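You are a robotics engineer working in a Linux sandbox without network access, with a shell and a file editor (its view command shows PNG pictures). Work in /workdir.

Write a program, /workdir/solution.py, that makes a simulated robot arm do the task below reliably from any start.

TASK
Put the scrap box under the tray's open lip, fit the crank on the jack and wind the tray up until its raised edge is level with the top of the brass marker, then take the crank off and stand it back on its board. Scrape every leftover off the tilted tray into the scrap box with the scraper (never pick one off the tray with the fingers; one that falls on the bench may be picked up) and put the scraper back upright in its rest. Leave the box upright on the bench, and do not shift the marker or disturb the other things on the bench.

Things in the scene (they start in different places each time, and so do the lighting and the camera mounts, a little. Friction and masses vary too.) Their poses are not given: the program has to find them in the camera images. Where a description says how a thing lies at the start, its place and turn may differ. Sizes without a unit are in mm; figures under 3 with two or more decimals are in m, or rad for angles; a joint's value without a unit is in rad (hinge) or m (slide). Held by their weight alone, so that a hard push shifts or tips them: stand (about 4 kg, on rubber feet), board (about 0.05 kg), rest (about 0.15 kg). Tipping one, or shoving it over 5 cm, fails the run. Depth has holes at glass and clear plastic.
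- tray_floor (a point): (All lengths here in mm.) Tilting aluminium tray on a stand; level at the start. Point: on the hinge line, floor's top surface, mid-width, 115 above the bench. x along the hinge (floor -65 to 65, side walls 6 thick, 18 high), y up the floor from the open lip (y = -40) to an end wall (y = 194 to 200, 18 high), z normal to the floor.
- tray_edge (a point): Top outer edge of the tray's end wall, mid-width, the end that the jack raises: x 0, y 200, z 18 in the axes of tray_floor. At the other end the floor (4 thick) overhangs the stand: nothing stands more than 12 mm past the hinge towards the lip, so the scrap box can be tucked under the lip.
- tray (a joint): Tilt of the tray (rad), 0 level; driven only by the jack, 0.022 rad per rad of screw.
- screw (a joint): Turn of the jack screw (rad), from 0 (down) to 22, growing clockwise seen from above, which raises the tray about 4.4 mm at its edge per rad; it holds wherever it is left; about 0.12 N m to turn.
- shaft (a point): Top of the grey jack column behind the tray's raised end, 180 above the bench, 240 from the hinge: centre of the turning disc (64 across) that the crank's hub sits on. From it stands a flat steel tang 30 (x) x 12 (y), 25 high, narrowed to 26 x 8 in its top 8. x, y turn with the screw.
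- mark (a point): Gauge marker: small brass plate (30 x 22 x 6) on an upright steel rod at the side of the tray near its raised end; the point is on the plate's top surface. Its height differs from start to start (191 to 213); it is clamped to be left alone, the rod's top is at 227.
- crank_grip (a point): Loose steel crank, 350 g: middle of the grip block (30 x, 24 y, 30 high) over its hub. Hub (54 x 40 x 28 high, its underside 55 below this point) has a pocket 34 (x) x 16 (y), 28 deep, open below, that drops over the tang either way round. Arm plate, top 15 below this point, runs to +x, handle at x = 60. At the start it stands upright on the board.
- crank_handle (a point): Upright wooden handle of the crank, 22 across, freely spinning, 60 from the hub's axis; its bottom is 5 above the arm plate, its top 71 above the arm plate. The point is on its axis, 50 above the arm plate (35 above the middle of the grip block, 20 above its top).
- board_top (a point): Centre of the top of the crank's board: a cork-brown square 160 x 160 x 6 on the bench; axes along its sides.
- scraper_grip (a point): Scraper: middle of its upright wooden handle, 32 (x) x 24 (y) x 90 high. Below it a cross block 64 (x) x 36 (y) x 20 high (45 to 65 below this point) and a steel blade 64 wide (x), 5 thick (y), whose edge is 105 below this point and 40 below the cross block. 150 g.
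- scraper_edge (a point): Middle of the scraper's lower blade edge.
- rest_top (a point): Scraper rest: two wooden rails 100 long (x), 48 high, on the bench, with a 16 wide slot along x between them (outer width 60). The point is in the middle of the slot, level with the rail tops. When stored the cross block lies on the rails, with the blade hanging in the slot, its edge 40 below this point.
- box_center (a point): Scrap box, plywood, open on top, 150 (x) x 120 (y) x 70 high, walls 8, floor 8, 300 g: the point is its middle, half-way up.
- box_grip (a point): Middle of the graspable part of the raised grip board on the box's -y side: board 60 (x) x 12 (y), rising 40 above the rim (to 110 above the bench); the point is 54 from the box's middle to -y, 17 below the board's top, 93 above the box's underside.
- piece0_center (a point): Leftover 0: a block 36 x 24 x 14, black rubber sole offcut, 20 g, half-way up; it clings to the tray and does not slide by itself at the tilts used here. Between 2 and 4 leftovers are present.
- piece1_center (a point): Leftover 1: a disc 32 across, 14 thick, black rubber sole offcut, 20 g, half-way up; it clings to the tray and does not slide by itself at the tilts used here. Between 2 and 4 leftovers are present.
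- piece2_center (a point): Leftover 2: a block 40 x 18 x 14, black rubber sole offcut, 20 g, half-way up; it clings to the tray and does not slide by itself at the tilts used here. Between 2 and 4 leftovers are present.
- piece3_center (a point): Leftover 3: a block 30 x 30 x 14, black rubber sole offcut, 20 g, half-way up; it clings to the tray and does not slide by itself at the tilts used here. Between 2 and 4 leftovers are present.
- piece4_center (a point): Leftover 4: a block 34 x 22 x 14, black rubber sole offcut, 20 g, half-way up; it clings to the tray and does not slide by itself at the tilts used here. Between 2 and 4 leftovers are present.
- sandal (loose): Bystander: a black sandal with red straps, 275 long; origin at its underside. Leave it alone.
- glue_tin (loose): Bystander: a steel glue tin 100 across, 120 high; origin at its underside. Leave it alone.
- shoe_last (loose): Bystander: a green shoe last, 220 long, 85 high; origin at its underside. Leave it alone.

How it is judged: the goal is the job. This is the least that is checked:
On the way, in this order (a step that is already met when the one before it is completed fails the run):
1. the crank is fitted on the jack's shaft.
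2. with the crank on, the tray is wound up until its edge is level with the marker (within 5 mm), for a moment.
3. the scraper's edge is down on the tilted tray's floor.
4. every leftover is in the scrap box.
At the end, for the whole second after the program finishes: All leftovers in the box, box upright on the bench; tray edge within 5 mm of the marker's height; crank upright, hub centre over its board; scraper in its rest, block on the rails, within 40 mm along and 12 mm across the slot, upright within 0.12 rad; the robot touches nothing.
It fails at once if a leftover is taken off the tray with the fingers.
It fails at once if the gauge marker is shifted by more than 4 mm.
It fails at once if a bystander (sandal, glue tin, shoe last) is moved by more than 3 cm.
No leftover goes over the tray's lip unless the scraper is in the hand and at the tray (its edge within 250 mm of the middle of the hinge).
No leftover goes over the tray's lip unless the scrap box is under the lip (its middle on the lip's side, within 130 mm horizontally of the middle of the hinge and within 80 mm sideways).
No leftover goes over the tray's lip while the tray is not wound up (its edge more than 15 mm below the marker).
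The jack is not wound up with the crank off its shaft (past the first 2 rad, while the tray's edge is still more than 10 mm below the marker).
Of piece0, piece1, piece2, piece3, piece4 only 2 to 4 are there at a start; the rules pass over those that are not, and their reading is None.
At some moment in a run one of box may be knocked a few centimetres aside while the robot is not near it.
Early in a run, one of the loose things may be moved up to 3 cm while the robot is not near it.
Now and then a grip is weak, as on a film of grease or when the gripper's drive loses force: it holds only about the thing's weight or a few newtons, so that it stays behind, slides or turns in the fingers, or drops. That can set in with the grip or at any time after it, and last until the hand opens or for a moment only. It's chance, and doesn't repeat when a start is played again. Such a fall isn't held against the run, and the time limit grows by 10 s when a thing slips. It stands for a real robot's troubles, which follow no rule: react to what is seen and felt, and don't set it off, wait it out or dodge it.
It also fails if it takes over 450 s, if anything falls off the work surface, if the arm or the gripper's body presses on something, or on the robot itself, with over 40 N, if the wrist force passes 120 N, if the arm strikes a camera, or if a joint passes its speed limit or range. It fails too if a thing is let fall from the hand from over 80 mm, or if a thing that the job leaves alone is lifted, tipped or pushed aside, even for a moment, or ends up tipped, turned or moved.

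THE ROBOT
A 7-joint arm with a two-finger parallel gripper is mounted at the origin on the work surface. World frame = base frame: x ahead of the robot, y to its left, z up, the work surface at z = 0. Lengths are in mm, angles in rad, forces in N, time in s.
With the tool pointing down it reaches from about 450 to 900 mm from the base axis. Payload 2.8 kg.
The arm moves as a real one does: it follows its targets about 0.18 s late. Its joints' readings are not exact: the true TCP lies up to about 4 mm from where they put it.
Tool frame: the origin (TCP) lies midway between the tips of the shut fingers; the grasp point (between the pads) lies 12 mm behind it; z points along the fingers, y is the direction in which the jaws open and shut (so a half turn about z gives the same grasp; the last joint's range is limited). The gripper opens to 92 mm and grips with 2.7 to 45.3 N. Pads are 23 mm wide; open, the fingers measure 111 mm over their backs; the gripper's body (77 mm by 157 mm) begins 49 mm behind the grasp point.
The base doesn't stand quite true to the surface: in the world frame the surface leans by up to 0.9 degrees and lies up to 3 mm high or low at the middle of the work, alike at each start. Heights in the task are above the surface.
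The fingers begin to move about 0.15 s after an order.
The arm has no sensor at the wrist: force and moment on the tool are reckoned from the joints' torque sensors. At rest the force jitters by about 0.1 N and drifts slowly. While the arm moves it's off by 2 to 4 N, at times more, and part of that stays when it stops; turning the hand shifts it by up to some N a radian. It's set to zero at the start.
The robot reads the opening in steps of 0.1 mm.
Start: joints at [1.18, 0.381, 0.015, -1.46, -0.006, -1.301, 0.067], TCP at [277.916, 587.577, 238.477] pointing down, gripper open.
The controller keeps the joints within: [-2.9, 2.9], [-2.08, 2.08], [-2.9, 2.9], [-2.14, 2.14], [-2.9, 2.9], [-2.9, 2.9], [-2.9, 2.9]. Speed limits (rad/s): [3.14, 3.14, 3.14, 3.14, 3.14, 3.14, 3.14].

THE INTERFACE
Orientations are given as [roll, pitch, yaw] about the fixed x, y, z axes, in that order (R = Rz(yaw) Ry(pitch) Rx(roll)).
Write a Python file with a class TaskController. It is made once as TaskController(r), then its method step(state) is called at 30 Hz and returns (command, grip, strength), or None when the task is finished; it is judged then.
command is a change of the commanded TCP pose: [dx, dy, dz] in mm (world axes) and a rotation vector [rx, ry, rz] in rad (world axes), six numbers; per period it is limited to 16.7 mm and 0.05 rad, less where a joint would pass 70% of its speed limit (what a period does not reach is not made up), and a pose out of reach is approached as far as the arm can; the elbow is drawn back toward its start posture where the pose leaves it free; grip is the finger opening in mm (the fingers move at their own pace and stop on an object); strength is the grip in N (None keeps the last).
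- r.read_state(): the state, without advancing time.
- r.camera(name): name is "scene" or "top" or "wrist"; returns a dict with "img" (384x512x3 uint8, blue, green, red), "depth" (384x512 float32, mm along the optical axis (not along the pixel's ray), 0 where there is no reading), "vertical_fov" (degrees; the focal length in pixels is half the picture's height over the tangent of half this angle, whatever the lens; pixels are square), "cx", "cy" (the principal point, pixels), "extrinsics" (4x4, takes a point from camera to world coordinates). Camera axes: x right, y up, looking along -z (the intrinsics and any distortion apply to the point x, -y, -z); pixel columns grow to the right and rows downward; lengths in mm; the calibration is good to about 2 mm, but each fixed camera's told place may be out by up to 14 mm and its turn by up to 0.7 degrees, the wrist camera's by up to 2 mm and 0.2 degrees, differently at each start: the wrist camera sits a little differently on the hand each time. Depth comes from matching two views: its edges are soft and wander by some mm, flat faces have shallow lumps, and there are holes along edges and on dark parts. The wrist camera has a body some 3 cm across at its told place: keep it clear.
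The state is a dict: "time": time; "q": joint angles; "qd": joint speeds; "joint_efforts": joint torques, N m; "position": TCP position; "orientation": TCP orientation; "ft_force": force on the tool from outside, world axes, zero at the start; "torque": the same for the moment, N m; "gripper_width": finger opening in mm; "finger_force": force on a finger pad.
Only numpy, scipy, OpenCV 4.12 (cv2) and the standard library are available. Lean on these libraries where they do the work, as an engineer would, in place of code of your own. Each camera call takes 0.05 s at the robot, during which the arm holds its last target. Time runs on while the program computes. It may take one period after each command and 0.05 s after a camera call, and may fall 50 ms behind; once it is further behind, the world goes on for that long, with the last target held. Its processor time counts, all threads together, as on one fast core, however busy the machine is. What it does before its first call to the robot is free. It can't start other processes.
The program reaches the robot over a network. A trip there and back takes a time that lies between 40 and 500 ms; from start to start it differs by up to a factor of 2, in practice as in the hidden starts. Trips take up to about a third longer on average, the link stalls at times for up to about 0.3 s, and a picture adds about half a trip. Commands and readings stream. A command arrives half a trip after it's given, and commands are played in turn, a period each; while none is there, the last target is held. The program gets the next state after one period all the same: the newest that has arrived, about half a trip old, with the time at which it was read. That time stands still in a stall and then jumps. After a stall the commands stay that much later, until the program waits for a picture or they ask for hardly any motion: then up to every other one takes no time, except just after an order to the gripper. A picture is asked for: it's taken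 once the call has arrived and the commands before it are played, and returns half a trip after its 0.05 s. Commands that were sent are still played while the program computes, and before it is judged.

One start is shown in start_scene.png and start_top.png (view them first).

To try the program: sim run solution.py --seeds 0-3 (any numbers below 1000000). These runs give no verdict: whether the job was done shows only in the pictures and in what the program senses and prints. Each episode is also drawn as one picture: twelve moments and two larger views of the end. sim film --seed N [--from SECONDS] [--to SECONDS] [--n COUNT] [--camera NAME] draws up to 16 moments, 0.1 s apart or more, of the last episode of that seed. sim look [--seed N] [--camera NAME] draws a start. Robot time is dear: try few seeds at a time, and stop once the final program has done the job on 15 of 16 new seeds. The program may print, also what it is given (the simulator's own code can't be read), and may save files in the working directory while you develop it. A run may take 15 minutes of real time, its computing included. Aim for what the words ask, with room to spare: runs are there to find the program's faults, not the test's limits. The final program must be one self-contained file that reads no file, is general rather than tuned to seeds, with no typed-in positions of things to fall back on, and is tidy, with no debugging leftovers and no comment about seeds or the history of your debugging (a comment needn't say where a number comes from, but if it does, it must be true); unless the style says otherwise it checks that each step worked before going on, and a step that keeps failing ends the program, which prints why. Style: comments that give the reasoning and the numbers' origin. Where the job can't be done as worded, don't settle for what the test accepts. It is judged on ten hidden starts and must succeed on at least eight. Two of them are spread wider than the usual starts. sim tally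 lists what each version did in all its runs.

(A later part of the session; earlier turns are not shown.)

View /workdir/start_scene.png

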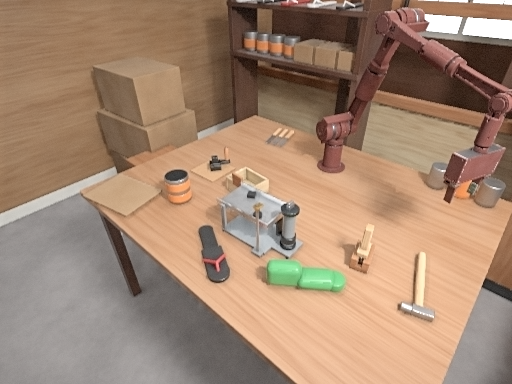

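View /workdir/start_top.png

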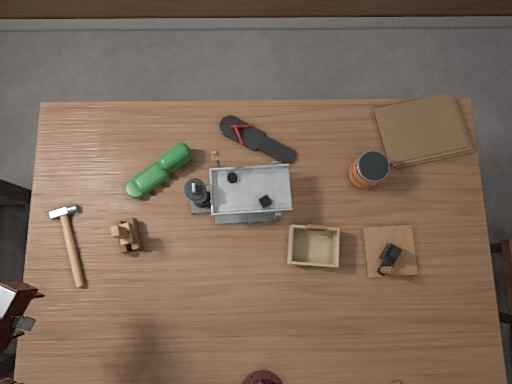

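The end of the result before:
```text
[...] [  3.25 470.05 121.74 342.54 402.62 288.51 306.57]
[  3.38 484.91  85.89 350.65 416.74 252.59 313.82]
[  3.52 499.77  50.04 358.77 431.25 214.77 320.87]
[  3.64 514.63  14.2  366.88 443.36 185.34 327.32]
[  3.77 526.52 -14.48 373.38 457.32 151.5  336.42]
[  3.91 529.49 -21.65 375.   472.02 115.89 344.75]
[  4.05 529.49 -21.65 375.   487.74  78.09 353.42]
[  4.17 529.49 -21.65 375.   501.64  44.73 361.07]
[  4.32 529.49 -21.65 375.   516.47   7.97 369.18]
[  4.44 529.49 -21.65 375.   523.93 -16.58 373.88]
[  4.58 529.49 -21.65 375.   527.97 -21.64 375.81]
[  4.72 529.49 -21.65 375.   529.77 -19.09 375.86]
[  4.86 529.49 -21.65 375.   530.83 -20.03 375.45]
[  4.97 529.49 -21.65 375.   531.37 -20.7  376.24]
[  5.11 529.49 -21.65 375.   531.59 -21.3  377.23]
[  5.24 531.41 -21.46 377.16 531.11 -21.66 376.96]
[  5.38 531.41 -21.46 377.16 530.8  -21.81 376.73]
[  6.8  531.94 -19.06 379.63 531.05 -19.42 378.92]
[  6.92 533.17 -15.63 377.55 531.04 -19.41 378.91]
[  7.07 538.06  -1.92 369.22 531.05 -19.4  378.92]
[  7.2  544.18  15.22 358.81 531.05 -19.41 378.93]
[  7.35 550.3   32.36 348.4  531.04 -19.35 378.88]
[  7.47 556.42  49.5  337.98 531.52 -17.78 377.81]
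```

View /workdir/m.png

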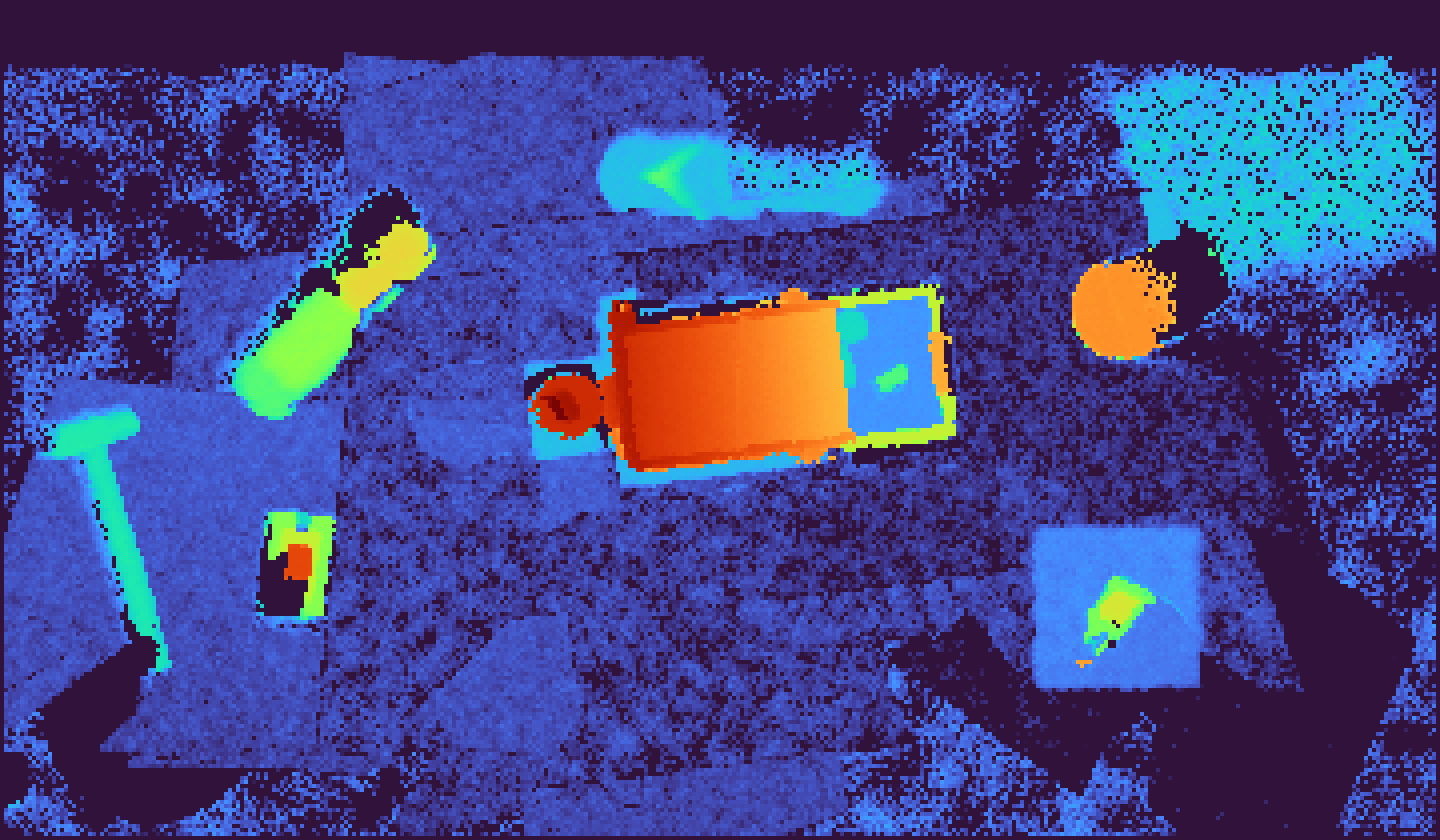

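```bash
cd /workdir; python3 - <<'E'
s=open('dev/p1.py').read()
a=s.index('def solve_step'); b=s.index('def tukey')
s=s[:a]+'''# The ways a fit may move a thing, as columns of (shift, turn).
ANY_WAY = np.eye(6)
STANDING = ANY_WAY[:, [0, 1, 2, 5]]


def between_pads(tool):
    """Between flat pads a thing can only slide along them and turn about the line of the jaws."""
    x, y, z = tool[:3, :3].T
    return np.c_[np.r_[x, 0, 0, 0], np.r_[z, 0, 0, 0], np.r_[0, 0, 0, y]]


def solve_step(rows, residuals, weights, ways):
    """Weighted least squares for (shift, turn), lightly damped against what the picture leaves open."""
    normal = rows.T @ (rows * weights[:, None]) + np.diag([0.02] * 3 + [20.0] * 3)
    return ways @ np.linalg.solve(ways.T @ normal @ ways, ways.T @ rows.T @ (weights * residuals))


'''+s[b:]
s=s.replace('level=True, limits','ways, limits').replace('view, level=True)','view, ways)').replace('points, level=True)','points, ways=STANDING)').replace(', level)',', ways)')
s=s.replace('''def fit_plane(''','''def stamped(heights, shape, T):
    return np.fmax(heights, height_map(apply(T, shape.skin)))


def fit_plane(''')
s+='''

def fit_fallen(shape, points, view):
    """Pose of a shape lying any way up in a cluster of points: each face up, turned in steps of 30 degrees."""
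    few = points[::len(points) // 200 + 1]
    tried = []
    for roll, pitch in ((0, 0), (0, 0.6), (np.pi / 2, 0), (-np.pi / 2, 0), (0, np.pi / 2), (0, -np.pi / 2), (np.pi, 0)):
        for yaw in np.arange(12) * np.pi / 6:
            T = pose(yaw=yaw, roll=roll, pitch=pitch)
            top = shape.skin[shape.normals @ T[2, :3] > 0.5]
            T[:3, 3] = few.mean(0) - apply(T, top.mean(0))
            T = settle(shape, T, few, ANY_WAY, (40, 40, 25, 15, 10, 6, 5))
            tried.append((tukey(shape.distance(apply(inv(T), few)), 5).mean(), T))
    tried.sort(key=lambda pair: -pair[0])
    fits = [fit(shape, T, view, points, ANY_WAY) for _, T in tried[:5]]
    # A good pose both agrees with the picture and accounts for the cluster.
    return max(((T, quality * np.mean(shape.distance(apply(inv(T), few)) < 4) ** 0.5) for T, quality in fits),
               key=lambda pair: pair[1])
'''
open('dev/p1.py','w').write(s)

s=open('dev/p2.py').read()
a=s.index('# Fitted to logged'); b=s.index('def coordinates')
s=s[:a]+'''# Fitted to logged joint angles: shoulder height, upper arm plus forearm (about
# equal), wrist to TCP. At its stop the elbow leaves 466 from shoulder to wrist.
SHOULDER, ARM_LENGTH, HAND_LENGTH = np.array([0, 0, 210.5]), 971.5, 295.4
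WRIST_RANGE = (480.0, 930.0)


'''+s[b:]
s=s.replace('ELBOW_RANGE','WRIST_RANGE')
a=s.index('def easier'); b=s.index('class Arm')
s=s[:a]+'''def strain(tool):
    """How hard a tool pose is on the arm: 1 or more is too near a joint's stop or a straight wrist."""
    wrist = apply(tool, [0, 0, -HAND_LENGTH])
    d = wrist - SHOULDER
    bearing = np.arctan2(d[1], d[0])
    slope = np.arctan2(d[2], np.hypot(d[0], d[1])) - np.arccos(min(np.linalg.norm(d) / ARM_LENGTH, 1))
    forearm, sideways = pose(yaw=bearing, pitch=-slope)[:3, :2].T
    hinge = np.cross(forearm, tool[:3, 2])
    bend = np.arccos(np.clip(forearm @ tool[:3, 2], -1, 1))
    twist = np.arccos(np.clip(hinge @ sideways / (np.linalg.norm(hinge) + 1e-9), -1, 1))
    spin = max(abs(np.arctan2(hinge @ tool[:3, 0], -hinge @ tool[:3, 1])), abs(bearing - coordinates(tool)[3]))
    return max(spin / 2.65, twist / 1.2, 0.45 / max(bend, 0.01), np.sqrt(out_of_reach(wrist) / 10))


def either_way(tool):
    return min(tool, tool @ HALF_TURN, key=strain)


'''+s[b:]
s=s.replace('''        yield from self.wait(1.2)
        self.target = self.measured()''','''        trail = []
        while len(trail) < 45 or (gap(trail[-1], trail[-18])[0] > 0.1 and len(trail) < 150):
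            yield from self.wait(PERIOD)
            trail.append(self.measured())
        self.target = trail[-1]''')
s=s.replace("        camera[:3, 3] += tool[:3, :3] @ self.camera_shift\n        return View(shot, camera, tool, self.width())","        return View(shot, pose(*tool[:3, :3] @ self.camera_shift) @ camera, tool, self.width())")

s=s.replace('''def low_route(start, goal, groups):''','''def low_route(start, goal, groups, under):''')
s=s.replace('''    on its feet. `groups` pairs tool-frame points with the height map they must clear.''','''    on its feet. `groups` pairs tool-frame points with the height map they must
    clear; `under` is the map of what a dropped thing would land on.''')
s=s.replace('''    fields = [np.array([cv2.distanceTransform((heights < max(z, 11)).astype(np.uint8), cv2.DIST_L2, 3) * CELL
                        for z in np.arange(0, 320, layer)]) for _, heights in groups]''','''    fields = [np.array([room_around(heights, max(z, 12)) for z in np.arange(0, 320, layer)]) for _, heights in groups]
    clutter = np.maximum(1 - room_around(under, 20) / 70, 0)''')
s=s.replace('''        danger += 10 * out_of_reach(c[..., :3] + [0, 0, HAND_LENGTH])''','''        danger += 10 * out_of_reach(c[..., :3] + [0, 0, HAND_LENGTH]) + 5 * clutter[cells(c[..., :2])]''')
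s=s.replace('''def underside(''','''def room_around(heights, z):
    """Distance from each cell to the nearest thing that reaches up to z."""
    return np.minimum(cv2.distanceTransform((heights < z).astype(np.uint8), cv2.DIST_L2, 3), 100) * CELL


def underside(''')
s=s.replace("(np.abs(x) < 66) & (y > -60) & (y < 194)","(np.abs(x) < 63) & (y > -60) & (y < 191)  # just inside the walls, whose shady sides are dark too")
s=s.replace('''        if ((view.depth[patch] / view.focal) ** 2).sum() > 120:  # mm2; the smallest face of a leftover has 250
            blobs.append(view.xyz[patch])''','''        # The smallest face of a leftover is 18 x 14; slivers are shadows along an edge.
        if patch.sum() > 10 and min(cv2.minAreaRect(view.xyz[patch][:, :2].astype(np.float32))[1]) > 8:
            blobs.append(view.xyz[patch])''')
s=s[:s.index('# --------------------------------------------------------------------- job')]
open('dev/p2.py','w').write(s)
E
cat > dev/p3.py <<'E'
# ------------------------------------------------------------------- grips

# A grip is (tool pose in the thing's frame, size between the pads, handicap).
# The pads are 40 long and the hand's body starts 61 behind their tips.
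# Box: 28 mm of pad on the grip board; off its middle only if the hand needs the room.
BOX_GRIPS = [(pose(x, -54, z, yaw) @ DOWN, 12, handicap) for yaw in (0, np.pi)
             for x, z, handicap in ((0, 82, 0), (0, 91, 0.6), (15, 88, 1.2), (-15, 88, 1.2))]
# Crank: tips 6 above the hub with the handle on the camera's side, or the other
# way round and higher, so that the back of the hand clears the handle.
CRANK_GRIPS = [(pose(0, 0, 46) @ DOWN, 24, 0), (pose(0, 0, 54, np.pi) @ DOWN, 24, 1)]
HANDLE_GRIP = np.array([60.0, 0, 80])  # tips 10 above the grip block, which circles under them
SCRAPER_GRIPS = [(pose(0, 0, 98, yaw) @ DOWN, 24, 0) for yaw in (0, np.pi)]  # handle's top 9 short of the body
FINGER_ROOM = 24.0  # the fingers come on this much wider than the grip


def slanted_grips(heights, size_x, size_y):
    """Grips from all angles on a block, for standing up a thing that has fallen over."""
    return [(pose(z=z, yaw=k * np.pi / 2) @ DOWN @ pose(pitch=slant) @ pose(z=depth), (size_y, size_x)[k % 2],
             (12 - depth) / 15 + 0.3 * (slant > 0) + 0.3 * n)
            for n, z in enumerate(heights) for k in range(4) for depth in (12, 6)
            for slant in np.radians(np.arange(-60, 61, 15))]


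RESCUE_GRIPS = {CRANK: slanted_grips([58], 30, 24), SCRAPER: slanted_grips([112, 88, 132], 32, 24)}


def hand_room(tool, opening, points):
    """Distance from the nearest of some points to the hand: body, camera, wrist and fingers."""
    parts = [Block(77, 157, -220, -61, x=-17.5), Block(36, 36, -220, -125, x=68, y=20), Cylinder(100, -350, -200),
             Block(23, 10, -61, 0, y=opening / 2 + 5), Block(23, 10, -61, 0, y=-opening / 2 - 5)]
    points = apply(inv(tool), points)
    return min(part.distance(points).min(initial=99) for part in parts)


def solid_points(heights, centre):
    """The height map around a place as points, filled in down to the bench."""
    near = (np.linalg.norm(CELL_XY - centre[:2], axis=-1) < 260) & (heights > 10)
    xy, top = CELL_XY[near], heights[near]
    columns = [np.c_[xy, top - drop][top > drop] for drop in np.arange(0, 160, 25)]
    bench = CELL_XY[np.linalg.norm(CELL_XY - centre[:2], axis=-1) < 110]
    return np.vstack(columns + [np.c_[bench, np.zeros(len(bench))]])


def choose_grip(shape, T, grips, goals, heights):
    """The grip, its size and the goal that suit the arm best and keep the hand clear at both ends."""
    def effort(tool):
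        load, lean = strain(tool), lean_of(tool @ DOWN)
        return np.inf if load >= 1 or lean > 1.15 else load ** 2 + 2 * lean ** 2

    options = []
    for grip, size, handicap in grips:
        cost = handicap + effort(T @ grip)
        if np.isfinite(cost):
            options += [(cost + effort(goal @ grip), grip, size, goal) for goal in goals]
    here, there = solid_points(heights, T[:3, 3]), solid_points(heights, goals[0][:3, 3])
    best = (np.inf, None)
    for cost, grip, size, goal in sorted(options, key=lambda option: option[0])[:400]:
        if cost >= best[0]:
            break
        opening = size + FINGER_ROOM
        if hand_room(grip, opening, shape.skin) < 2:
            continue
        room = min(hand_room(T @ grip, opening, here), hand_room(goal @ grip, opening, there))
        cost += max(10 - room, 0) / 4
        if room > 1 and cost < best[0]:
            best = (cost, (grip, size, goal))
    trace("choose", shape.name, best[0], *(best[1] or ()))
    if best[1] is None:
        raise Setback("there is no way to get hold of the %s" % shape.name)
    return best[1]


# --------------------------------------------------------------------- job

# In the level tray's frame: the box's near wall stands 18 from the hinge, 6 clear
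# of the stand, so its inside reaches 10 or more under the lip at any tilt.
BOX_PLACE = pose(0, -78, -HINGE_HEIGHT)
TILT_PER_TURN = 0.022
CARRY = 22.0  # clears the crank's board (6) with room for the map's error
SLOT_HEIGHT = 8.0  # the stored blade's edge hangs 40 below the 48 high rails


class Job:
    def __init__(self, robot):
        self.robot, self.arm = robot, Arm(robot)
        self.map = None  # heights on the bench, kept up from the wrist pictures
        self.background = None  # the map without the thing last picked up
        self.where = {}  # last known poses of the things that can move
        self.stand = self.tray = self.jack = None  # the stand's frame is that of the level tray
        self.mark = None  # height of the marker's top
        self.held = None  # the shape in the hand ...
        self.grip = self.meant_grip = None  # ... and its pose in the tool frame, as seen and as planned
        self.crank_moved = False

    def say(self, text):
        print("%5.1f s  %s" % (self.arm.state["time"], text))

    def run(self):
        yield from self.retry("survey the bench", self.survey, 2)
        yield from self.retry("put the box under the lip", self.place_box)
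        yield from self.retry("fit the crank", self.fit_crank)
        yield from self.retry("wind the tray up", self.wind)
        yield from self.retry("put the crank back", self.stow_crank)
        yield from self.retry("scrape the tray", self.scrape)
        yield from self.retry("put the scraper back", self.stow_scraper)
        yield from self.retry("check tray, box and bench", self.finish)

    def retry(self, what, step, tries=6):
        for _ in range(tries):
            try:
                yield from step()
                self.say("done: " + what)
                return
            except Setback as setback:
                self.say("setback while trying to %s: %s" % (what, setback))
        raise Failure("could not %s in %d tries" % (what, tries))

    # ---- looking

    def look(self):
        view = yield from self.arm.look()
        if self.held is None:
            self.update_map(view)
        return view

    def update_map(self, view):
        """Take in a picture. A cell is only lowered if the camera looks right through its old top."""
        heights = height_map(view.points())
        seen = np.isfinite(heights)
        new, old = heights[seen], self.map[seen]
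        at, inside, depth = view.pixels_of(np.c_[CELL_XY[seen], old - 3])
        gone = (old < 15) | (inside & view.good[at] & (view.depth[at] > depth + 4))
        self.map[seen] = np.where(gone, new, np.maximum(new, old))

    def map_without(self, shape, T):
        footprint = np.zeros(MAP_SIZE, np.uint8)
        footprint[cells(apply(T, shape.skin)[:, :2])] = 1
        heights = np.where(cv2.dilate(footprint, np.ones((7, 7), np.uint8)), 0, self.map)
        heights = stamped(stamped(heights, TRAY, self.tray), JACK, self.jack)
        for other in (REST, BOX):
            if other in self.where and other is not shape:
                heights = stamped(heights, other, self.where[other])
        return heights

    def newcomers(self, view):
        """Pixels that show something that was not there when the last thing was picked up."""
        return view.good & (view.xyz[..., 2] > ndimage.grey_dilation(self.background, 3)[cells(view.xyz[..., :2])] + 7)

    def on_stand(self, points, margin):
        """Which points lie over the tray or the jack."""
        x, y = np.moveaxis((points[..., :2] - self.stand[:2, 3]) @ self.stand[:2, :2], -1, 0)
        return ((np.abs(x) < 71 + margin) & (np.abs(y - 80) < 120 + margin)) | (np.hypot(x, y - JACK_Y) < 32 + margin)

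    def bench_points(self, view):
        """The view's points without the tray and the jack."""
        p = view.points()
        return p[~(self.on_stand(p, 8) & (p[:, 2] > 85))]

    def locate(self, shape, view, z=0.0, radius=70.0):
        """Pose of a thing standing on the bench near where it was last seen, or None."""
        points = self.bench_points(view)
        guess, _ = match(shape, z, height_map(points), self.where[shape][:3, 3], radius)
        T, quality = fit(shape, guess, view, points[points[:, 2] > 14])
        trace("locate", shape.name, T, quality)
        if quality < 0.7 or abs(T[2, 3] - z) > 12:
            return None
        self.where[shape] = T
        return T

    def find_standing(self, shape, viewpoint, z=0.0, radius=70.0):
        """Look for a thing where it was; if it has moved far, look again from right above. Returns pose and view."""
        for _ in range(2):
            near = upright(self.where[shape], z)
            view = yield from self.go_and_look(viewpoint(near))
            T = self.locate(shape, view, z, radius)
            if T is None or (gap(T, near)[0] < 30 and min(gap(T, near)[1], gap(T @ HALF_TURN, near)[1]) < 0.5):
                break
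        return T, view

    def measure_tray(self, view):
        """Pose of the tray at its present tilt, which the floor's commonest angle about the hinge tells roughly."""
        points = view.points()
        x, y, z = apply(inv(self.stand), points).T
        over = (np.abs(x) < 55) & (y > 50) & (y < 160) & (z > -10) & (z < 100)
        counts, bins = np.histogram(np.arctan2(z[over], y[over]), np.arange(-0.05, 0.55, 0.01))
        T, quality = fit(TRAY, self.stand @ pose(roll=bins[counts.argmax()] + 0.005), view, points, ANY_WAY)
        trace("tray", "", T, quality)
        if quality < 0.6 or gap(T, self.stand)[0] > 30:
            raise Setback("the tray is not seen where it stood")
        self.tray, self.stand = T, upright(T)

    def measure_jack(self, view, guess):
        points = view.points()
        local = apply(inv(guess), points)
        points = points[(np.hypot(local[:, 0], local[:, 1]) < 45) & (local[:, 2] > -15)]
        T, quality = max((fit(JACK, guess @ pose(yaw=turn), view, points) for turn in np.arange(6) * np.pi / 6),
                         key=lambda pair: pair[1])
        trace("jack", "", T, quality)
        if quality < 0.7:
            raise Setback("the jack's tang is not seen")
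        return T

    def measure_marker(self, view):
        """If the picture shows it: the height of the level brass pixels beside the tray's raised end."""
        x, y, _ = np.moveaxis(apply(inv(self.stand), view.xyz), -1, 0)
        z = view.xyz[..., 2].astype(np.float32)
        blue, _, red = np.moveaxis(view.smooth, -1, 0)
        level = cv2.morphologyEx(z, cv2.MORPH_GRADIENT, np.ones((3, 3), np.uint8)) < 2.5
        beside = (np.abs(np.abs(x) - 110) < 38) & (np.abs(y - 190) < 70)
        heights = z[view.good & level & beside & (z > 180) & (z < 222) & (red > 1.2 * blue)]
        trace("mark", len(heights), np.percentile(heights, [10, 50, 90]) if len(heights) else None)
        if len(heights) > (30 if self.mark is None else 100):
            self.mark = np.median(heights)

    def tray_viewpoint(self):
        """From here the camera (68 ahead of the TCP) sees tray and box, even past a held scraper."""
        return self.stand @ pose(-80, 45, 255) @ DOWN

    def edge_error(self):
        return apply(self.tray, [0, 200, 18])[2] - self.mark

    # ---- moving

    def go(self, goal):
        """Up, over and down to a pose, 45 above whatever lies within 100 of the way."""
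        start = self.arm.target
        a, way = start[:2, 3], (goal - start)[:2, 3]
        share = np.clip((CELL_XY - a) @ way / (way @ way + 1e-9), 0, 1)
        z = self.map[np.linalg.norm(CELL_XY - a - share[..., None] * way, axis=-1) < 100].max(initial=0) + 45
        if self.held is not None:
            z += np.linalg.norm(apply(self.grip, self.held.skin), axis=1).max()
        # Low down, the straight way may pass too near the base for the elbow.
        middle = a + way / 2
        z = max(z, np.sqrt(max(WRIST_RANGE[0] ** 2 - middle @ middle, 0)) + SHOULDER[2] - HAND_LENGTH)
        legs = [(raised(T, z - T[2, 3]), FAST) for T in (start, goal) if T[2, 3] < z]
        yield from self.arm.move(*legs, (goal, FAST))

    def go_and_look(self, goal):
        goal = raised(goal, 0)
        while out_of_reach(apply(goal, [0, 0, -HAND_LENGTH])) > 0 and np.hypot(*goal[:2, 3]) < WRIST_RANGE[0]:
            goal[2, 3] += 10
        yield from self.go(goal)
        view = yield from self.look()
        if gap(view.tool, goal)[0] > 5 or gap(view.tool, goal)[1] > 0.03:  # a command was cut short on the way
            trace("resync", view.tool, goal)
            yield from self.arm.resync()
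            yield from self.arm.move((goal, BRISK))
            view = yield from self.look()
        return view

    def carry(self, T, height):
        """Take the held thing by a low route until it hangs `height` above the pose T."""
        points = underside(self.held, self.grip)
        goal = T @ inv(self.meant_grip)
        goal = raised(goal, T[2, 3] + height - apply(goal, points)[:, 2].min())
        heights = self.map.copy()
        if self.held is BOX:  # its walls may pass under the lip
            x, y, _ = np.moveaxis(apply(inv(self.stand), np.dstack([CELL_XY, heights])), -1, 0)
            heights[(np.abs(x) < 85) & (y > -52) & (y < -12) & (heights > 80)] = 0
        vias = low_route(self.arm.target, goal, [(HAND_POINTS, self.map), (points, heights)], heights)
        trace("route", [np.round(coordinates(T)[:4], 1) for T in [self.arm.target] + vias + [goal]])
        yield from self.arm.guarded(self.arm.plan([(via, 0.7 * FAST) for via in vias + [goal]]), self.hand_empty)
        yield from self.check_grip()

    # ---- gripping

    def hand_empty(self):
        return self.arm.width() < 6  # the thinnest thing gripped is the box's board, 12

    def tool_for(self, T):
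        """Tool pose that brings the held thing to T."""
        return T @ inv(self.grip)

    def easiest(self, goals):
        return min(goals, key=lambda T: strain(self.tool_for(T)))

    def grip_has_slipped(self):
        distance, angle = gap(inv(self.grip), inv(self.meant_grip))
        return distance > 6 or angle > 0.08

    def grasp(self, tool, size, strength=FIRM):
        """Come on along the fingers and close them."""
        arm = self.arm
        before = tool @ pose(z=-60)
        arm.opening = min(size + FINGER_ROOM, OPEN)
        if gap(arm.target, before)[1] > 0.5:  # a wide turn is made where there is room for it
            yield from self.go(raised(before, 30))
        yield from arm.move((before, FAST))
        if not (yield from arm.push([(tool, 60.0)], 12)):
            yield from arm.move((before, BRISK))
            raise Setback("the fingers came down on something")
        width = yield from arm.close(strength)
        force = arm.state["finger_force"]
        trace("close", width, force, arm.force())
        if abs(width - size) > 5 or force < 0.4 * strength:
            yield from self.let_go()
            raise Setback("the fingers closed to %.1f mm with %.0f N on a %.0f mm grip" % (width, force, size))

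    def let_go(self):
        self.held = None
        yield from self.arm.release(min(self.arm.width() + FINGER_ROOM, OPEN))
        yield from self.arm.move((self.arm.target @ pose(z=-70), 1.5 * BRISK))
        self.arm.opening = OPEN

    def pick(self, shape, T, grip, size, lift, put_back=True):
        """Grip a thing, lift it, and see that it came along. One that slips is put back unless told otherwise."""
        self.background = self.map_without(shape, T)
        yield from self.grasp(T @ grip, size)
        self.held, self.grip, self.meant_grip = shape, inv(grip), inv(grip)
        self.where[shape] = T
        yield from self.arm.move((raised(T @ grip, lift), 1.5 * SLOW))
        view = yield from self.look()
        if self.measure_grip(view):
            came_along = apply(view.tool @ self.grip, shape.middle)[2] > apply(T, shape.middle)[2] + lift - 15
            if not self.grip_has_slipped() or (came_along and not put_back):
                self.map = self.background.copy()
                return
            yield from self.put_down(T)
        else:
            if not self.hand_empty():
                yield from self.arm.push([(T @ grip, 2 * CREEP)], 6)
            yield from self.let_go()
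        raise Setback("the %s slipped as it was lifted" % shape.name)

    def measure_grip(self, view):
        """Measure how the held thing sits in the hand; False if it is not seen there."""
        if self.hand_empty():
            return False
        points = view.points()
        points = points[points[:, 2] > 12]
        slips = [pose(z=slide - 12) @ pose(pitch=turn) @ pose(z=12)
                 for turn in (0, -0.3, 0.3, -0.6, 0.6, -0.9, 0.9) for slide in (0, 14, -12, 28)]
        best = (None, 0.0)
        for slip in slips:
            tried = fit(self.held, view.tool @ slip @ self.grip, view, points, between_pads(view.tool))
            best = max(best, tried, key=lambda pair: pair[1])
            if best[1] > 0.85:
                break
        trace("grip", self.held.name, inv(self.meant_grip) @ inv(view.tool) @ best[0] if best[1] else None, best[1])
        if best[1] < 0.6:
            return False
        self.grip = inv(view.tool) @ best[0]
        return True

    def check_grip(self, view=None):
        """Make sure of the held thing. If the fingers hold it in a way that cannot be seen, lay it down first."""
        if view is None:
            view = yield from self.look()
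        if self.measure_grip(view):
            return
        shape = self.held
        if not self.hand_empty():
            distance = np.linalg.norm(CELL_XY - view.tool[:2, 3], axis=-1)
            score = np.minimum(room_around(self.map, 12), 120) - 0.1 * distance
            score[np.abs(np.linalg.norm(CELL_XY, axis=-1) - 540) > 60] = -np.inf  # within easy reach
            spot = pose(*CELL_XY.reshape(-1, 2)[score.argmax()], 0, coordinates(view.tool)[3]) @ DOWN
            yield from self.go(raised(spot, 170))
            yield from self.arm.push([(raised(spot, 15), 2 * CREEP)], 5)
        self.where[shape] = upright(self.arm.target @ self.grip, 0)
        yield from self.let_go()
        raise Setback("the %s was lost from the grip" % shape.name)

    def put_down(self, T):
        """Lower the held thing to T, the last of the way by feel, and let go."""
        tool = self.tool_for(T)
        height = (self.arm.target @ self.grip)[2, 3] - T[2, 3]
        if gap(self.arm.target, raised(tool, height))[0] > 2:  # line up before coming down
            yield from self.arm.move((raised(tool, height), SLOW))
        yield from self.arm.push([(raised(tool, 5), 0.7 * SLOW), (raised(tool, -2), CREEP)], 6)
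        self.where[self.held] = T
        yield from self.let_go()

    # ---- things that have fallen

    def find_fallen(self, shape):
        """Search round the place where a thing was lost, then measure it from close by."""
        lost_at = self.where[shape][:3, 3]
        for dx, dy in ((0, 0), (-120, 0), (-60, 260), (-60, -260), (120, 0)):
            xy = lost_at[:2] + [dx - 30, dy]
            xy *= np.clip(np.linalg.norm(xy), 400, 740) / np.linalg.norm(xy)
            view = yield from self.go_and_look(pose(*xy, 370) @ DOWN)
            T = self.fallen_in(shape, view)
            if T is not None:
                x, y, z = apply(T, shape.middle)
                view = yield from self.go_and_look(pose(x, y, z + 130, np.arctan2(y, x)) @ DOWN @ pose(x=-45))
                T = self.fallen_in(shape, view)
            if T is not None:
                self.where[shape] = T
                return T
        raise Failure("the %s is nowhere to be seen" % shape.name)

    def fallen_in(self, shape, view):
        """Pose of the thing among what is new in a picture, or None."""
        points = view.xyz[self.newcomers(view)]
        occupied = np.zeros(MAP_SIZE, np.uint8)
        occupied[cells(points[:, :2])] = 1
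        occupied = cv2.morphologyEx(occupied, cv2.MORPH_CLOSE, np.ones((2, 2), np.uint8))
        solid = cv2.morphologyEx(occupied, cv2.MORPH_OPEN, np.ones((3, 3), np.uint8))  # drops slivers along edges
        labels = cv2.connectedComponents(cv2.dilate(solid, np.ones((7, 7), np.uint8)))[1]
        areas = np.bincount(labels[solid > 0], minlength=1) * CELL ** 2
        best = (None, 0.6)
        for label in np.argsort(-areas)[:3]:
            cluster = points[labels[cells(points[:, :2])] == label]
            if areas[label] > 500 and best[1] < 0.8:
                tried = fit_fallen(shape, cluster, view)
                trace("fallen", shape.name, areas[label], *tried)
                best = max(best, tried, key=lambda pair: pair[1])
        return best[0]

    def pick_fallen(self, shape, goals):
        """Pick up a fallen thing with a slanted hand and bring it, upright, over one of the goals."""
        self.say("looking for the fallen %s" % shape.name)
        T = yield from self.find_fallen(shape)
        grip, size, goal = choose_grip(shape, T, RESCUE_GRIPS[shape], goals, self.map_without(shape, T))
        yield from self.pick(shape, T, grip, size, 45, put_back=False)
        return goal

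    # ---- survey

    def survey(self):
        arm = self.arm
        shot = self.robot.camera("top")
        view = View(shot, np.asarray(shot["extrinsics"]))
        slope = view.bench_plane(40)  # this camera's told pose is off, so level its picture by the bench
        points = view.points()
        points[:, 2] -= points[:, :2] @ slope[:2] + slope[2]
        points = points[points[:, 2] < 228]  # anything higher than the marker's rod is the arm
        heights = height_map(points)
        self.map = np.nan_to_num(heights)
        rough = self.stand = match(STAND, HINGE_HEIGHT, heights, blur=6)[0]
        heights[self.on_stand(CELL_XY, 12)] = np.nan
        seen = {shape: match(shape, z, heights, blur=6) for shape, z in ((BOX, 0), (CRANK, 6), (STORED, 0))}
        for shape, (T, cost) in seen.items():
            trace("top", shape.name, T, cost)
            if cost > 0.7:
                raise Setback("the %s is not in the top picture" % shape.name)

        # First wrist picture: the lean of the bench, and the tray.
        yield from self.go(self.tray_viewpoint())
        yield from arm.resync()
        overview = yield from arm.look()
        a, b, c = overview.bench_plane()
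        level = inv(pose(z=c, roll=np.arctan(b), pitch=-np.arctan(a)))
        arm.level, arm.target = level @ arm.level, level @ arm.target
        overview.place(level @ overview.camera)
        self.stand = match(STAND, HINGE_HEIGHT, height_map(overview.points()), rough[:3, 3], 70)[0]
        self.measure_tray(overview)

        # The tray shows how far off the top camera is; correct what that camera gave.
        shift = (apply(self.stand, TRAY.middle) - apply(rough, TRAY.middle)) * [1, 1, 0]
        self.where = {shape: pose(*shift) @ T for shape, (T, _) in seen.items()}
        self.map = np.nan_to_num(height_map(points[points[:, 2] > 15] + shift))  # lower points are its noise
        self.update_map(overview)

        # The tang, from two sides. An error in the camera's told place turns with
        # the hand, so half the difference is that error and the mean is free of it.
        jack = self.stand @ pose(0, JACK_Y, DISC_HEIGHT - HINGE_HEIGHT)
        found = []
        for turn in (-np.pi / 2, np.pi / 2):
            view = yield from self.go_and_look(jack @ pose(z=100, yaw=turn) @ DOWN)
            found.append(self.measure_jack(view, jack))
            self.measure_marker(view)
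        first, second = found
        error = view.tool[:3, :3].T @ (first - second)[:3, 3] / 2 * [1, 1, 0]
        arm.camera_shift = arm.camera_shift + error
        self.jack = pose(*(first + second)[:3, 3] / 2, yaw_of(first) + wrap(2 * (yaw_of(second) - yaw_of(first))) / 4)
        overview.place(pose(*overview.tool[:3, :3] @ error) @ overview.camera)
        self.measure_tray(overview)
        self.background = self.map_without(CRANK, self.where[CRANK])
        trace("cam", arm.camera_shift, level, shift)
        self.say("%d leftovers on the tray" % len(leftovers_on(self.tray, overview)))

    # ---- box

    def box_is_placed(self, box):
        """Square under the lip: its inside (134) spans the tray's floor (130) and reaches under the lip."""
        D = inv(self.stand @ BOX_PLACE) @ box
        return abs(D[0, 3]) < 6 and abs(D[1, 3]) < 8 and abs(yaw_of(D)) < 0.1

    def find_box(self):
        for height, radius in ((215, 90), (370, 320)):  # from higher up if it is not where it was
            box, view = yield from self.find_standing(
                BOX, lambda near: either_way(near @ pose(0, -25, height) @ DOWN) @ pose(x=-30), radius=radius)
            if box is not None:
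                return box, view
        raise Setback("the box is not seen standing on the bench")

    def place_box(self):
        box, _ = yield from self.find_box()
        if self.box_is_placed(box):
            return
        goal = self.stand @ BOX_PLACE
        grip, size, _ = choose_grip(BOX, box, BOX_GRIPS, [goal], self.map_without(BOX, box))
        yield from self.pick(BOX, box, grip, size, CARRY)
        yield from self.carry(goal @ pose(y=-30), CARRY)
        # The last 30 mm go straight in, low enough for the rim (70) to pass under a lowered lip (95).
        yield from self.arm.move(*[(self.tool_for(goal @ pose(0, y, 12)), SLOW) for y in (-30, 0)])
        yield from self.put_down(goal)
        box, _ = yield from self.find_box()
        if not self.box_is_placed(box):
            raise Setback("the box is not square under the lip")

    # ---- crank

    def seats(self):
        return [self.jack, self.jack @ HALF_TURN]

    def board_places(self):
        return [self.where[BOARD] @ pose(yaw=k * np.pi / 4) for k in range(8)]

    def find_crank(self):
        """Pose of the crank if it stands upright near where it was last seen, else None."""
        def viewpoint(near):
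            tool = near @ pose(z=170) @ DOWN
            return (tool if strain(tool) < 1 else tool @ HALF_TURN) @ pose(x=-15)

        crank, view = yield from self.find_standing(CRANK, viewpoint, 6)
        if crank is not None and not self.crank_moved:
            points = self.bench_points(view)
            slope = view.bench_plane(6)
            points[:, 2] -= points[:, :2] @ slope[:2] + slope[2]
            board, cost = match(BOARD, 0, height_map(points[points[:, 2] < 10]), crank[:3, 3], 70)
            trace("board", "", board, cost)
            # If the board does not stand out, the spot where the crank stands is on it too.
            self.where[BOARD] = pose(*(board if cost < 0.4 else crank)[:2, 3], crank[2, 3], yaw_of(crank))
        return crank

    def crank_on_jack(self):
        """Pose of the crank if it sits on the jack, else None; and the picture."""
        view = yield from self.go_and_look(self.stand @ pose(-20, JACK_Y - 20, 245) @ DOWN)
        points = view.points()
        points = points[(np.linalg.norm((points - self.jack[:3, 3])[:, :2], axis=1) < 90)
                        & (points[:, 2] > self.jack[2, 3] + 15)]
        guess = max((self.jack @ pose(yaw=turn) for turn in np.arange(0, 2 * np.pi, 0.1)),
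                    key=lambda T: (np.abs(CRANK.distance(apply(inv(T), points[::5]))) < 4).sum())
        crank, quality = fit(CRANK, guess, view, points, ANY_WAY)
        trace("onjack", "", inv(self.jack) @ crank, quality)
        if quality < 0.6:  # the tang is bare, and may have been turned
            self.jack = self.measure_jack(view, self.jack) if len(points) < 1500 else self.jack
            return None, view
        return crank, view

    def is_seated(self, crank):
        return crank is not None and gap(crank, self.jack)[0] < 7 and lean_of(crank) < 0.1

    def crank_to_board(self):
        """Stand the held crank on its board."""
        goal = min(self.board_places(), key=lambda T: strain(self.tool_for(T)) + 0.1 * gap(T, self.where[BOARD])[1])
        yield from self.carry(goal, CARRY)
        yield from self.put_down(goal)

    def stand_crank_up(self):
        if BOARD not in self.where:
            raise Setback("the crank is not seen on its board")
        goal = yield from self.pick_fallen(CRANK, self.board_places())
        yield from self.go(self.tool_for(raised(goal, 35)))
        yield from self.check_grip()
        yield from self.put_down(goal)

    def fit_crank(self):
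        if self.crank_moved and self.on_stand(self.where[CRANK][:3, 3], 0):  # lost over the jack: it may be on it
            crank, _ = yield from self.crank_on_jack()
            if self.is_seated(crank):
                return
        crank = yield from self.find_crank()
        if crank is None:
            yield from self.stand_crank_up()
            crank = yield from self.find_crank()
        if crank is None:
            raise Setback("the crank does not stand")
        grip, size, seat = choose_grip(CRANK, crank, CRANK_GRIPS, self.seats(), self.map_without(CRANK, crank))
        self.crank_moved = True
        yield from self.pick(CRANK, crank, grip, size, CARRY)
        yield from self.carry(seat, 45)
        if not (yield from self.insert_crank(seat)):
            yield from self.crank_to_board()
            raise Setback("the crank slipped, or its hub did not go over the tang")
        self.where[CRANK] = seat
        yield from self.let_go()

    def insert_crank(self, seat):
        """Lower the hub over the tang (25 high); False, with the crank above it again, if it will not go."""
        arm = self.arm
        # The tang's narrow top lets in an error of 4 mm; should the hub land on it all the same, try round about.
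        for dx, dy in ((0, 0), (0, 3), (0, -3), (3, 0), (-3, 0)):
            if gap(self.grip, self.meant_grip)[1] > 0.2:
                break
            tool = self.tool_for(seat @ pose(dx, dy))
            yield from arm.move((raised(tool, 31), SLOW))
            yield from arm.push([(raised(tool, 14), CREEP), (raised(tool, 4), 2 * CREEP), (raised(tool, -1), CREEP)], 7)
            yield from arm.settle()
            height = arm.measured()[2, 3] - tool[2, 3]
            trace("insert", height, arm.force())
            if height < 5:
                return True
            yield from arm.move((raised(arm.target, 42 - height), SLOW))
            yield from self.check_grip()
        return False

    def wind(self):
        for _ in range(5):
            crank, view = yield from self.crank_on_jack()
            if not self.is_seated(crank):
                self.say("the crank is not seated on the jack")
                yield from self.stow_crank()
                yield from self.crank_on_jack()
                yield from self.fit_crank()
                continue
            self.measure_tray(view)
            self.measure_marker(view)
            if self.mark is None:
                raise Setback("the marker is not seen")
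            error = self.edge_error()
            self.say("the tray's edge is %+.1f mm from the marker (%.1f)" % (error, self.mark))
            if abs(error) < 1.5:
                return
            # The edge goes round the hinge on a circle.
            radius, height = np.hypot(200, 18), apply(self.tray, [0, 200, 18])[2] - self.tray[2, 3]
            turn = (np.arcsin((height - error) / radius) - np.arcsin(height / radius)) / TILT_PER_TURN
            yield from self.turn_crank(crank, turn + 0.12 * np.sign(turn))  # plus the pocket's play on the tang
        raise Setback("the tray's edge does not come level with the marker")

    def turn_crank(self, crank, turn):
        """Take the handle round clockwise by `turn`. It spins freely, so the hand keeps its yaw."""
        arm = self.arm
        handle, axis, yaw = apply(crank, HANDLE_GRIP), self.jack[:3, 3], yaw_of(self.stand)
        yield from self.grasp(pose(*handle, yaw) @ DOWN, 22, 25.0)
        dx, dy = (handle - axis)[:2]
        # At 1.1 rad/s the arm's lag leaves the circle true to within the pocket's 2 mm of play.
        angles = np.pad(np.linspace(0, turn, int(abs(turn) / 1.1 / PERIOD) + 2), 12, "edge")
        angles = np.arctan2(dy, dx) - ndimage.uniform_filter1d(angles, 21, mode="nearest")
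        radii = np.interp(np.arange(len(angles)), [0, 20], [np.hypot(dx, dy), HANDLE_GRIP[0]])
        path = [pose(axis[0] + r * np.cos(a), axis[1] + r * np.sin(a), handle[2], yaw) @ DOWN
                for r, a in zip(radii, angles)]
        rest = arm.force()
        if not (yield from arm.guarded(path, lambda: arm.width() < 19 or np.linalg.norm(arm.force() - rest) > 22)):
            self.say("stopped winding: the handle slipped out or the crank sticks")
        yield from self.let_go()

    def stow_crank(self):
        crank = None
        if self.on_stand(self.where[CRANK][:3, 3], 0):
            crank, _ = yield from self.crank_on_jack()
        if crank is not None:
            grip, size, _ = choose_grip(CRANK, crank, CRANK_GRIPS, self.board_places(), self.map_without(CRANK, crank))
            yield from self.pick(CRANK, crank, grip, size, 45, put_back=False)
            yield from self.crank_to_board()
        for _ in range(2):
            crank = yield from self.find_crank()
            if crank is not None and gap(crank, self.where[BOARD])[0] < 40:
                return
            yield from self.stand_crank_up()
        raise Setback("the crank does not stay on its board")

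    # ---- scraper

    def slots(self):
        return [raised(self.where[REST], SLOT_HEIGHT) @ side for side in (np.eye(4), HALF_TURN)]

    def find_scraper(self):
        """Pose of the scraper if it stands in its rest, else None; also measures the rest."""
        both, view = yield from self.find_standing(
            STORED, lambda near: either_way(raised(near, 225) @ DOWN) @ pose(x=-10))
        points = view.points()
        rest, quality = fit(REST, self.where[STORED], view, points[(points[:, 2] > 12) & (points[:, 2] < 54)])
        trace("rest", "", rest, quality)
        if quality > 0.6:
            self.where[REST] = rest
        if REST not in self.where:
            raise Setback("the scraper's rest is not seen")
        scraper, quality = max((fit(SCRAPER, self.slots()[0] @ pose(x=x), view, points[points[:, 2] > 54], ANY_WAY)
                                for x in (0, -15, 15)), key=lambda pair: pair[1])
        trace("scraper", "", inv(rest) @ scraper, quality)
        return scraper if quality > 0.6 and lean_of(scraper) < 0.3 else None

    def take_scraper(self, scraper):
        grip, size, _ = choose_grip(SCRAPER, scraper, SCRAPER_GRIPS, self.slots(), self.map_without(SCRAPER, scraper))
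        yield from self.pick(SCRAPER, scraper, grip, size, 60)

    def scraper_to_rest(self):
        slot = self.easiest(self.slots())
        yield from self.go(self.tool_for(raised(slot, 65)))
        yield from self.check_grip()
        yield from self.arm.move((self.tool_for(raised(slot, 47)), SLOW))
        if not (yield from self.arm.push([(self.tool_for(raised(slot, 32)), 2 * CREEP)], 6)):
            yield from self.arm.move((raised(self.arm.target, 25), SLOW))
            raise Setback("the blade missed the slot")
        yield from self.put_down(slot)

    def stow_scraper(self):
        """Get the scraper into its rest from wherever it is; returns its pose there."""
        for _ in range(3):
            if self.held is SCRAPER:
                yield from self.scraper_to_rest()
            scraper = yield from self.find_scraper()
            if scraper is None:
                self.where.setdefault(SCRAPER, self.where[REST])
                yield from self.pick_fallen(SCRAPER, self.slots())
                continue
            x, y, z = apply(inv(self.where[REST]), scraper[:3, 3])
            if abs(x) < 25 and abs(y) < 9 and abs(z - SLOT_HEIGHT) < 4 and lean_of(scraper) < 0.08:
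                return scraper
            yield from self.take_scraper(scraper)
        raise Setback("the scraper does not sit well in its rest")

    def scrape(self):
        if SCRAPER in self.where:  # after a setback: it may be in the hand, or lie about
            yield from self.stow_scraper()
        yield from self.place_box()
        yield from self.take_scraper((yield from self.stow_scraper()))
        jammed = []
        for _ in range(12):
            view = yield from self.go_and_look(self.tray_viewpoint())
            yield from self.check_grip(view)
            self.measure_tray(view)
            blobs = leftovers_on(self.tray, view)
            trace("blobs", [np.round(p.mean(0)) for p in blobs])
            if not blobs:
                return
            if self.grip_has_slipped():
                raise Setback("the scraper has slipped in the fingers")
            box = self.locate(BOX, view)
            if box is None or not self.box_is_placed(box):
                raise Setback("the box has been moved")
            lane, y = choose_stroke(blobs, jammed)
            if not (yield from self.stroke(lane, y)):
                jammed.append(lane)
        raise Setback("leftovers stay on the tray")

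    def stroke(self, lane, y):
        """Set the blade down square on the floor and draw it over the lip; False if it was stopped."""
        arm = self.arm
        floor = self.easiest([self.tray @ pose(x=lane) @ side for side in (np.eye(4), HALF_TURN)])

        def blade_at(along, height):
            return self.tool_for(pose(*self.tray[:3, :3] @ [0, along, height]) @ floor)

        yield from arm.move((blade_at(y, 70), FAST), (blade_at(y, 22), BRISK))
        # A light touch (the force reading wanders by 3 N as the arm sets off) tells where the floor really is.
        yield from arm.push([(blade_at(y, 4), 0.6 * SLOW), (blade_at(y, -4), 0.5 * CREEP)], 5)
        yield from arm.settle()
        height = (inv(self.tray) @ arm.target @ self.grip)[2, 3]
        trace("land", lane, y, height, arm.force())
        done = False
        if height < 5 and not self.hand_empty():  # any higher, and it has come down on a leftover
            # Easing off by 0.3 leaves a few newtons on the blade. Slowly over the lip, so that nothing flies.
            done = yield from arm.push([(blade_at(min(y, 10), height + 0.3), 55.0),
                                        (blade_at(-43, height + 0.3), 30.0)], 15)
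        yield from arm.move((raised(arm.target, 50), BRISK))
        return done

    # ---- last look

    def finish(self):
        """Pick up leftovers that missed the box, and see that the tray is bare and the box upright."""
        for _ in range(5):
            view = yield from self.go_and_look(self.stand @ pose(-30, -90, 230) @ DOWN)
            box = self.locate(BOX, view, radius=90)
            if box is None:
                box, view = yield from self.find_box()
            strays = self.strays_in(view, box)
            if not strays:
                break
            self.say("a leftover lies beside the box")
            yield from self.pick_stray(strays[0], box)
        else:
            raise Setback("a leftover stays outside the box")
        self.measure_tray(view)
        if leftovers_on(self.tray, view):
            yield from self.scrape()
            yield from self.stow_scraper()
            raise Setback("a leftover was still on the tray")
        if abs(self.edge_error()) > 5:
            raise Failure("the tray's edge is %+.1f mm from the marker" % self.edge_error())

    def strays_in(self, view, box):
        """Small black things that have turned up on the bench near the box."""
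        x, y, z = np.moveaxis(apply(inv(box), view.xyz), -1, 0)
        outside = ((np.abs(x) > 76) | (np.abs(y) > 61)) & (np.hypot(x, y) < 300)
        bench = np.median(view.smooth.max(2)[view.good & outside & (np.abs(z) < 3)])
        new = self.newcomers(view)
        blobs = dark_blobs(view, view.good & outside & (z > 9) & (z < 45), 0.55 * bench)
        return [p for p in blobs if np.ptp(p[:, :2], axis=0).max() < 55 and new[view.pixels_of(p)[0]].mean() > 0.5]

    def pick_stray(self, points, box):
        """Grip a leftover on the bench across whichever side leaves the hand most room, and put it in the box."""
        centre, sides, angle = cv2.minAreaRect(points[:, :2].astype(np.float32))
        top = np.percentile(points[:, 2], 80)
        around = solid_points(self.map, np.array(centre))
        around = around[(np.linalg.norm(around[:, :2] - centre, axis=1) > np.hypot(*sides) / 2 + 5) & (around[:, 2] > 5)]
        options = [(pose(*centre, top - 11, np.radians(angle) + k * np.pi / 2) @ DOWN, sides[1 - k % 2]) for k in range(4)]
        room, tool, size = max(((min(hand_room(tool, size + FINGER_ROOM, around), 10) - strain(tool), tool, size)
                                for tool, size in options if strain(tool) < 1), key=lambda o: o[0], default=(0, 0, 0))
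        if room <= 0:
            raise Failure("a leftover lies where the fingers cannot get at it")
        yield from self.go(raised(tool, 60))
        yield from self.grasp(tool, size, 20.0)
        # Let go just inside the rim, with the hand's width across the box: a fall of under 60.
        inside = either_way(box @ pose(0, -8, 68, np.pi / 2) @ DOWN)
        yield from self.arm.move((raised(tool, 110), BRISK))
        yield from self.go(inside)
        yield from self.let_go()


def trace(*a):
    pass


class TaskController:
    def __init__(self, r):
        self.job = Job(r)
        self.commands = self.job.run()

    def step(self, state):
        arm = self.job.arm
        arm.update(state)
        try:
            return next(self.commands), arm.opening, arm.strength
        except StopIteration:
            self.job.say("the job is done")
        except Failure as failure:
            self.job.say("giving up: %s" % failure)
        return None
E
sed -i 's#dev/p2.py dev/hook#dev/p2.py dev/p3.py dev/hook#' dev/go.sh
cat > dev/t3.py <<'E'
import sys,pickle,time
exec(open('dev/p1.py').read()+open('dev/p2.py').read()+open('dev/p3.py').read())
np.set_printoptions(precision=2,suppress=True,linewidth=200)
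def trace(*a): print(*[x if not(isinstance(x,np.ndarray) and x.shape==(4,4)) else np.r_[x[:3,3],Rotation.from_matrix(x[:3,:3]).as_euler('xyz')] for x in a])
d=pickle.load(open('data/2a180156.pkl','rb')); V=[View(*v) for v in d['views']]
j=Job(None); j.arm.state=dict(time=0,gripper_width=24); j.stand=j.tray=d['stand']; j.jack=d['jack']; j.map=np.zeros(MAP_SIZE)
for i in (4,2,3,5): j.update_map(V[i])
j.where[BOX]=box=pose(425.9,50.9,0.2,1.735); goal=j.stand@BOX_PLACE
t=time.time(); g,sz,_=choose_grip(BOX,box,BOX_GRIPS,[goal],j.map_without(BOX,box)); print(time.time()-t)
j.held=BOX; j.grip=j.meant_grip=inv(g); j.map=j.map_without(BOX,box); j.arm.target=raised(box@g,CARRY); j.measure_grip(V[6])
t=time.time(); next(j.carry(goal@pose(y=-30),CARRY)); print(time.time()-t)
for i in (13,14): j.update_map(V[i])
j.where[BOX]=goal; c=pose(385.2,-398.9,4.2,-.624); j.where[BOARD]=c
g,sz,seat=choose_grip(CRANK,c,CRANK_GRIPS,j.seats(),j.map_without(CRANK,c)); j.held=CRANK; j.grip=j.meant_grip=inv(g); j.map=j.map_without(CRANK,c); j.arm.target=raised(c@g,CARRY); j.measure_grip(V[15]); j.measure_grip(V[16])
next(j.carry(seat,45))
j.background=j.map.copy(); t=time.time(); j.fallen_in(CRANK,V[14]); print(time.time()-t)
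j.update_map(V[18]); j.tray=d['tray']; c=j.jack@pose(yaw=.25)
g,sz,_=choose_grip(CRANK,c,CRANK_GRIPS,j.board_places(),j.map_without(CRANK,c)); j.map=j.map_without(CRANK,c); j.arm.target=raised(c@g,45); next(j.crank_to_board())
j.held=SCRAPER; j.grip=j.meant_grip=inv(SCRAPER_GRIPS[0][0])
for i in range(25,30): j.measure_grip(V[i]); print([p.mean(0) for p in leftovers_on(j.tray,V[i])] if 25<i<29 else '')
j.where[REST]=pose(431,421,0,3.04)
for T in (pose(450,0,20,1,np.pi/2),pose(450,0,20,2.5,-np.pi/2),pose(450,100,20,-1,np.pi/2),pose(450,100,20,0,np.pi/2),pose(450,0,10,1,0,.6)):
  for sh,goals in ((CRANK,j.board_places()),(SCRAPER,j.slots())):
    t=time.time()
    try: choose_grip(sh,T,RESCUE_GRIPS[sh],goals,j.map)
    except Setback as e: print(e)
    print(time.time()-t)
E
OMP_NUM_THREADS=1 OPENBLAS_NUM_THREADS=1 python3 dev/t3.py
```

```text
choose box 1.1507876238035553 [  0.   -54.    91.     3.14   0.     0.  ] 12 [ 632.91 -163.54    0.48    0.      0.      0.12]
0.0379331111907959
grip box [ 0.76  0.   10.01  0.   -0.    0.  ] 0.9986263736263736
route [array([479.2,  59.7, 113.2,   1.7]), array([442.9, -27.3, 103.6,   1.7]), array([ 520.7, -301.9,  103.8,    0.8]), array([ 643.2, -246.9,  103.6,    0.1])]
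0.28719282150268555
choose crank 0.39777543077936767 [ 0.    0.   46.    3.14  0.    0.  ] 24 [592.3  153.23 180.8    0.     0.     0.12]
grip crank [ 0.76 -0.    1.4   0.    0.01  0.  ] 0.9906976744186046
grip crank [ 0.84 -0.    1.24 -0.   -0.    0.  ] 0.9961685823754789
route [array([ 385.2, -398.9,   72.2,   -0.6]), array([ 431.5, -126.8,   84.1,   -0.4]), array([446. , 136.4, 244.1,  -0.2]), array([592.3, 153.2, 270.6,   0.1])]
fallen crank 3408.0 [ 385.66 -398.2     4.35    0.02    0.     -0.6 ] 0.9424783815883844
0.40082764625549316
choose crank 1.3849242322701525 [ 0.    0.   54.    3.14  0.    3.14] 24 [ 385.2  -398.9     4.2     0.      0.      1.73]
route [array([592.3, 153.2, 279.8,   0.4]), array([420.5, 126.7, 226.4,   0.1]), array([ 425.5, -210.5,   71. ,   -0.5]), array([ 385.2, -398.9,   71. ,   -0.6])]
grip scraper [ 2.21  0.    1.95  0.    0.   -0.  ] 0.9914163090128756

grip scraper [1.39 0.   2.16 0.   0.01 0.  ] 0.9956896551724138
[array([ 39.6 , 136.27,  13.16]), array([ 3.  , 94.13, 13.26]), array([-33.45,  40.17,  13.38])]
grip scraper [1.66 0.   2.05 0.   0.01 0.  ] 0.9958333333333333
[array([ 40.01, 136.44,  12.93]), array([ 3.15, 94.41, 12.92])]
grip scraper [1.71 0.   2.24 0.   0.01 0.  ] 1.0
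[]
grip scraper [ 1.88  0.    2.07  0.    0.01 -0.  ] 0.99581589958159

choose crank inf
there is no way to get hold of the crank
0.15095186233520508
choose scraper inf
there is no way to get hold of the scraper
0.13244009017944336
choose crank inf
there is no way to get hold of the crank
0.018812894821166992
choose scraper inf
there is no way to get hold of the scraper
0.03705549240112305
choose crank inf
there is no way to get hold of the crank
0.018782615661621094
choose scraper inf
there is no way to get hold of the scraper
0.03768587112426758
choose crank 4.903813865362526 [-0.   -4.24 53.76  3.14  0.79  1.57] 30 [ 385.2  -398.9     4.2     0.      0.     -2.19]
0.15219759941101074
choose scraper 4.1974007891221286 [ -0.   -10.39 106.     3.14   1.05   1.57] 32 [431.  421.    8.    0.    0.   -0.1]
0.11227083206176758
choose crank 4.060568578487848 [-0.   -3.   52.8  -3.14 -0.52 -1.57] 30 [ 385.2  -398.9     4.2     0.      0.      1.73]
1.1580238342285156
choose scraper 2.3360029808953353 [ -0.    -3.11 100.41   3.14  -0.26  -1.57] 32 [431.   421.     8.     0.     0.     3.04]
0.6038796901702881
```

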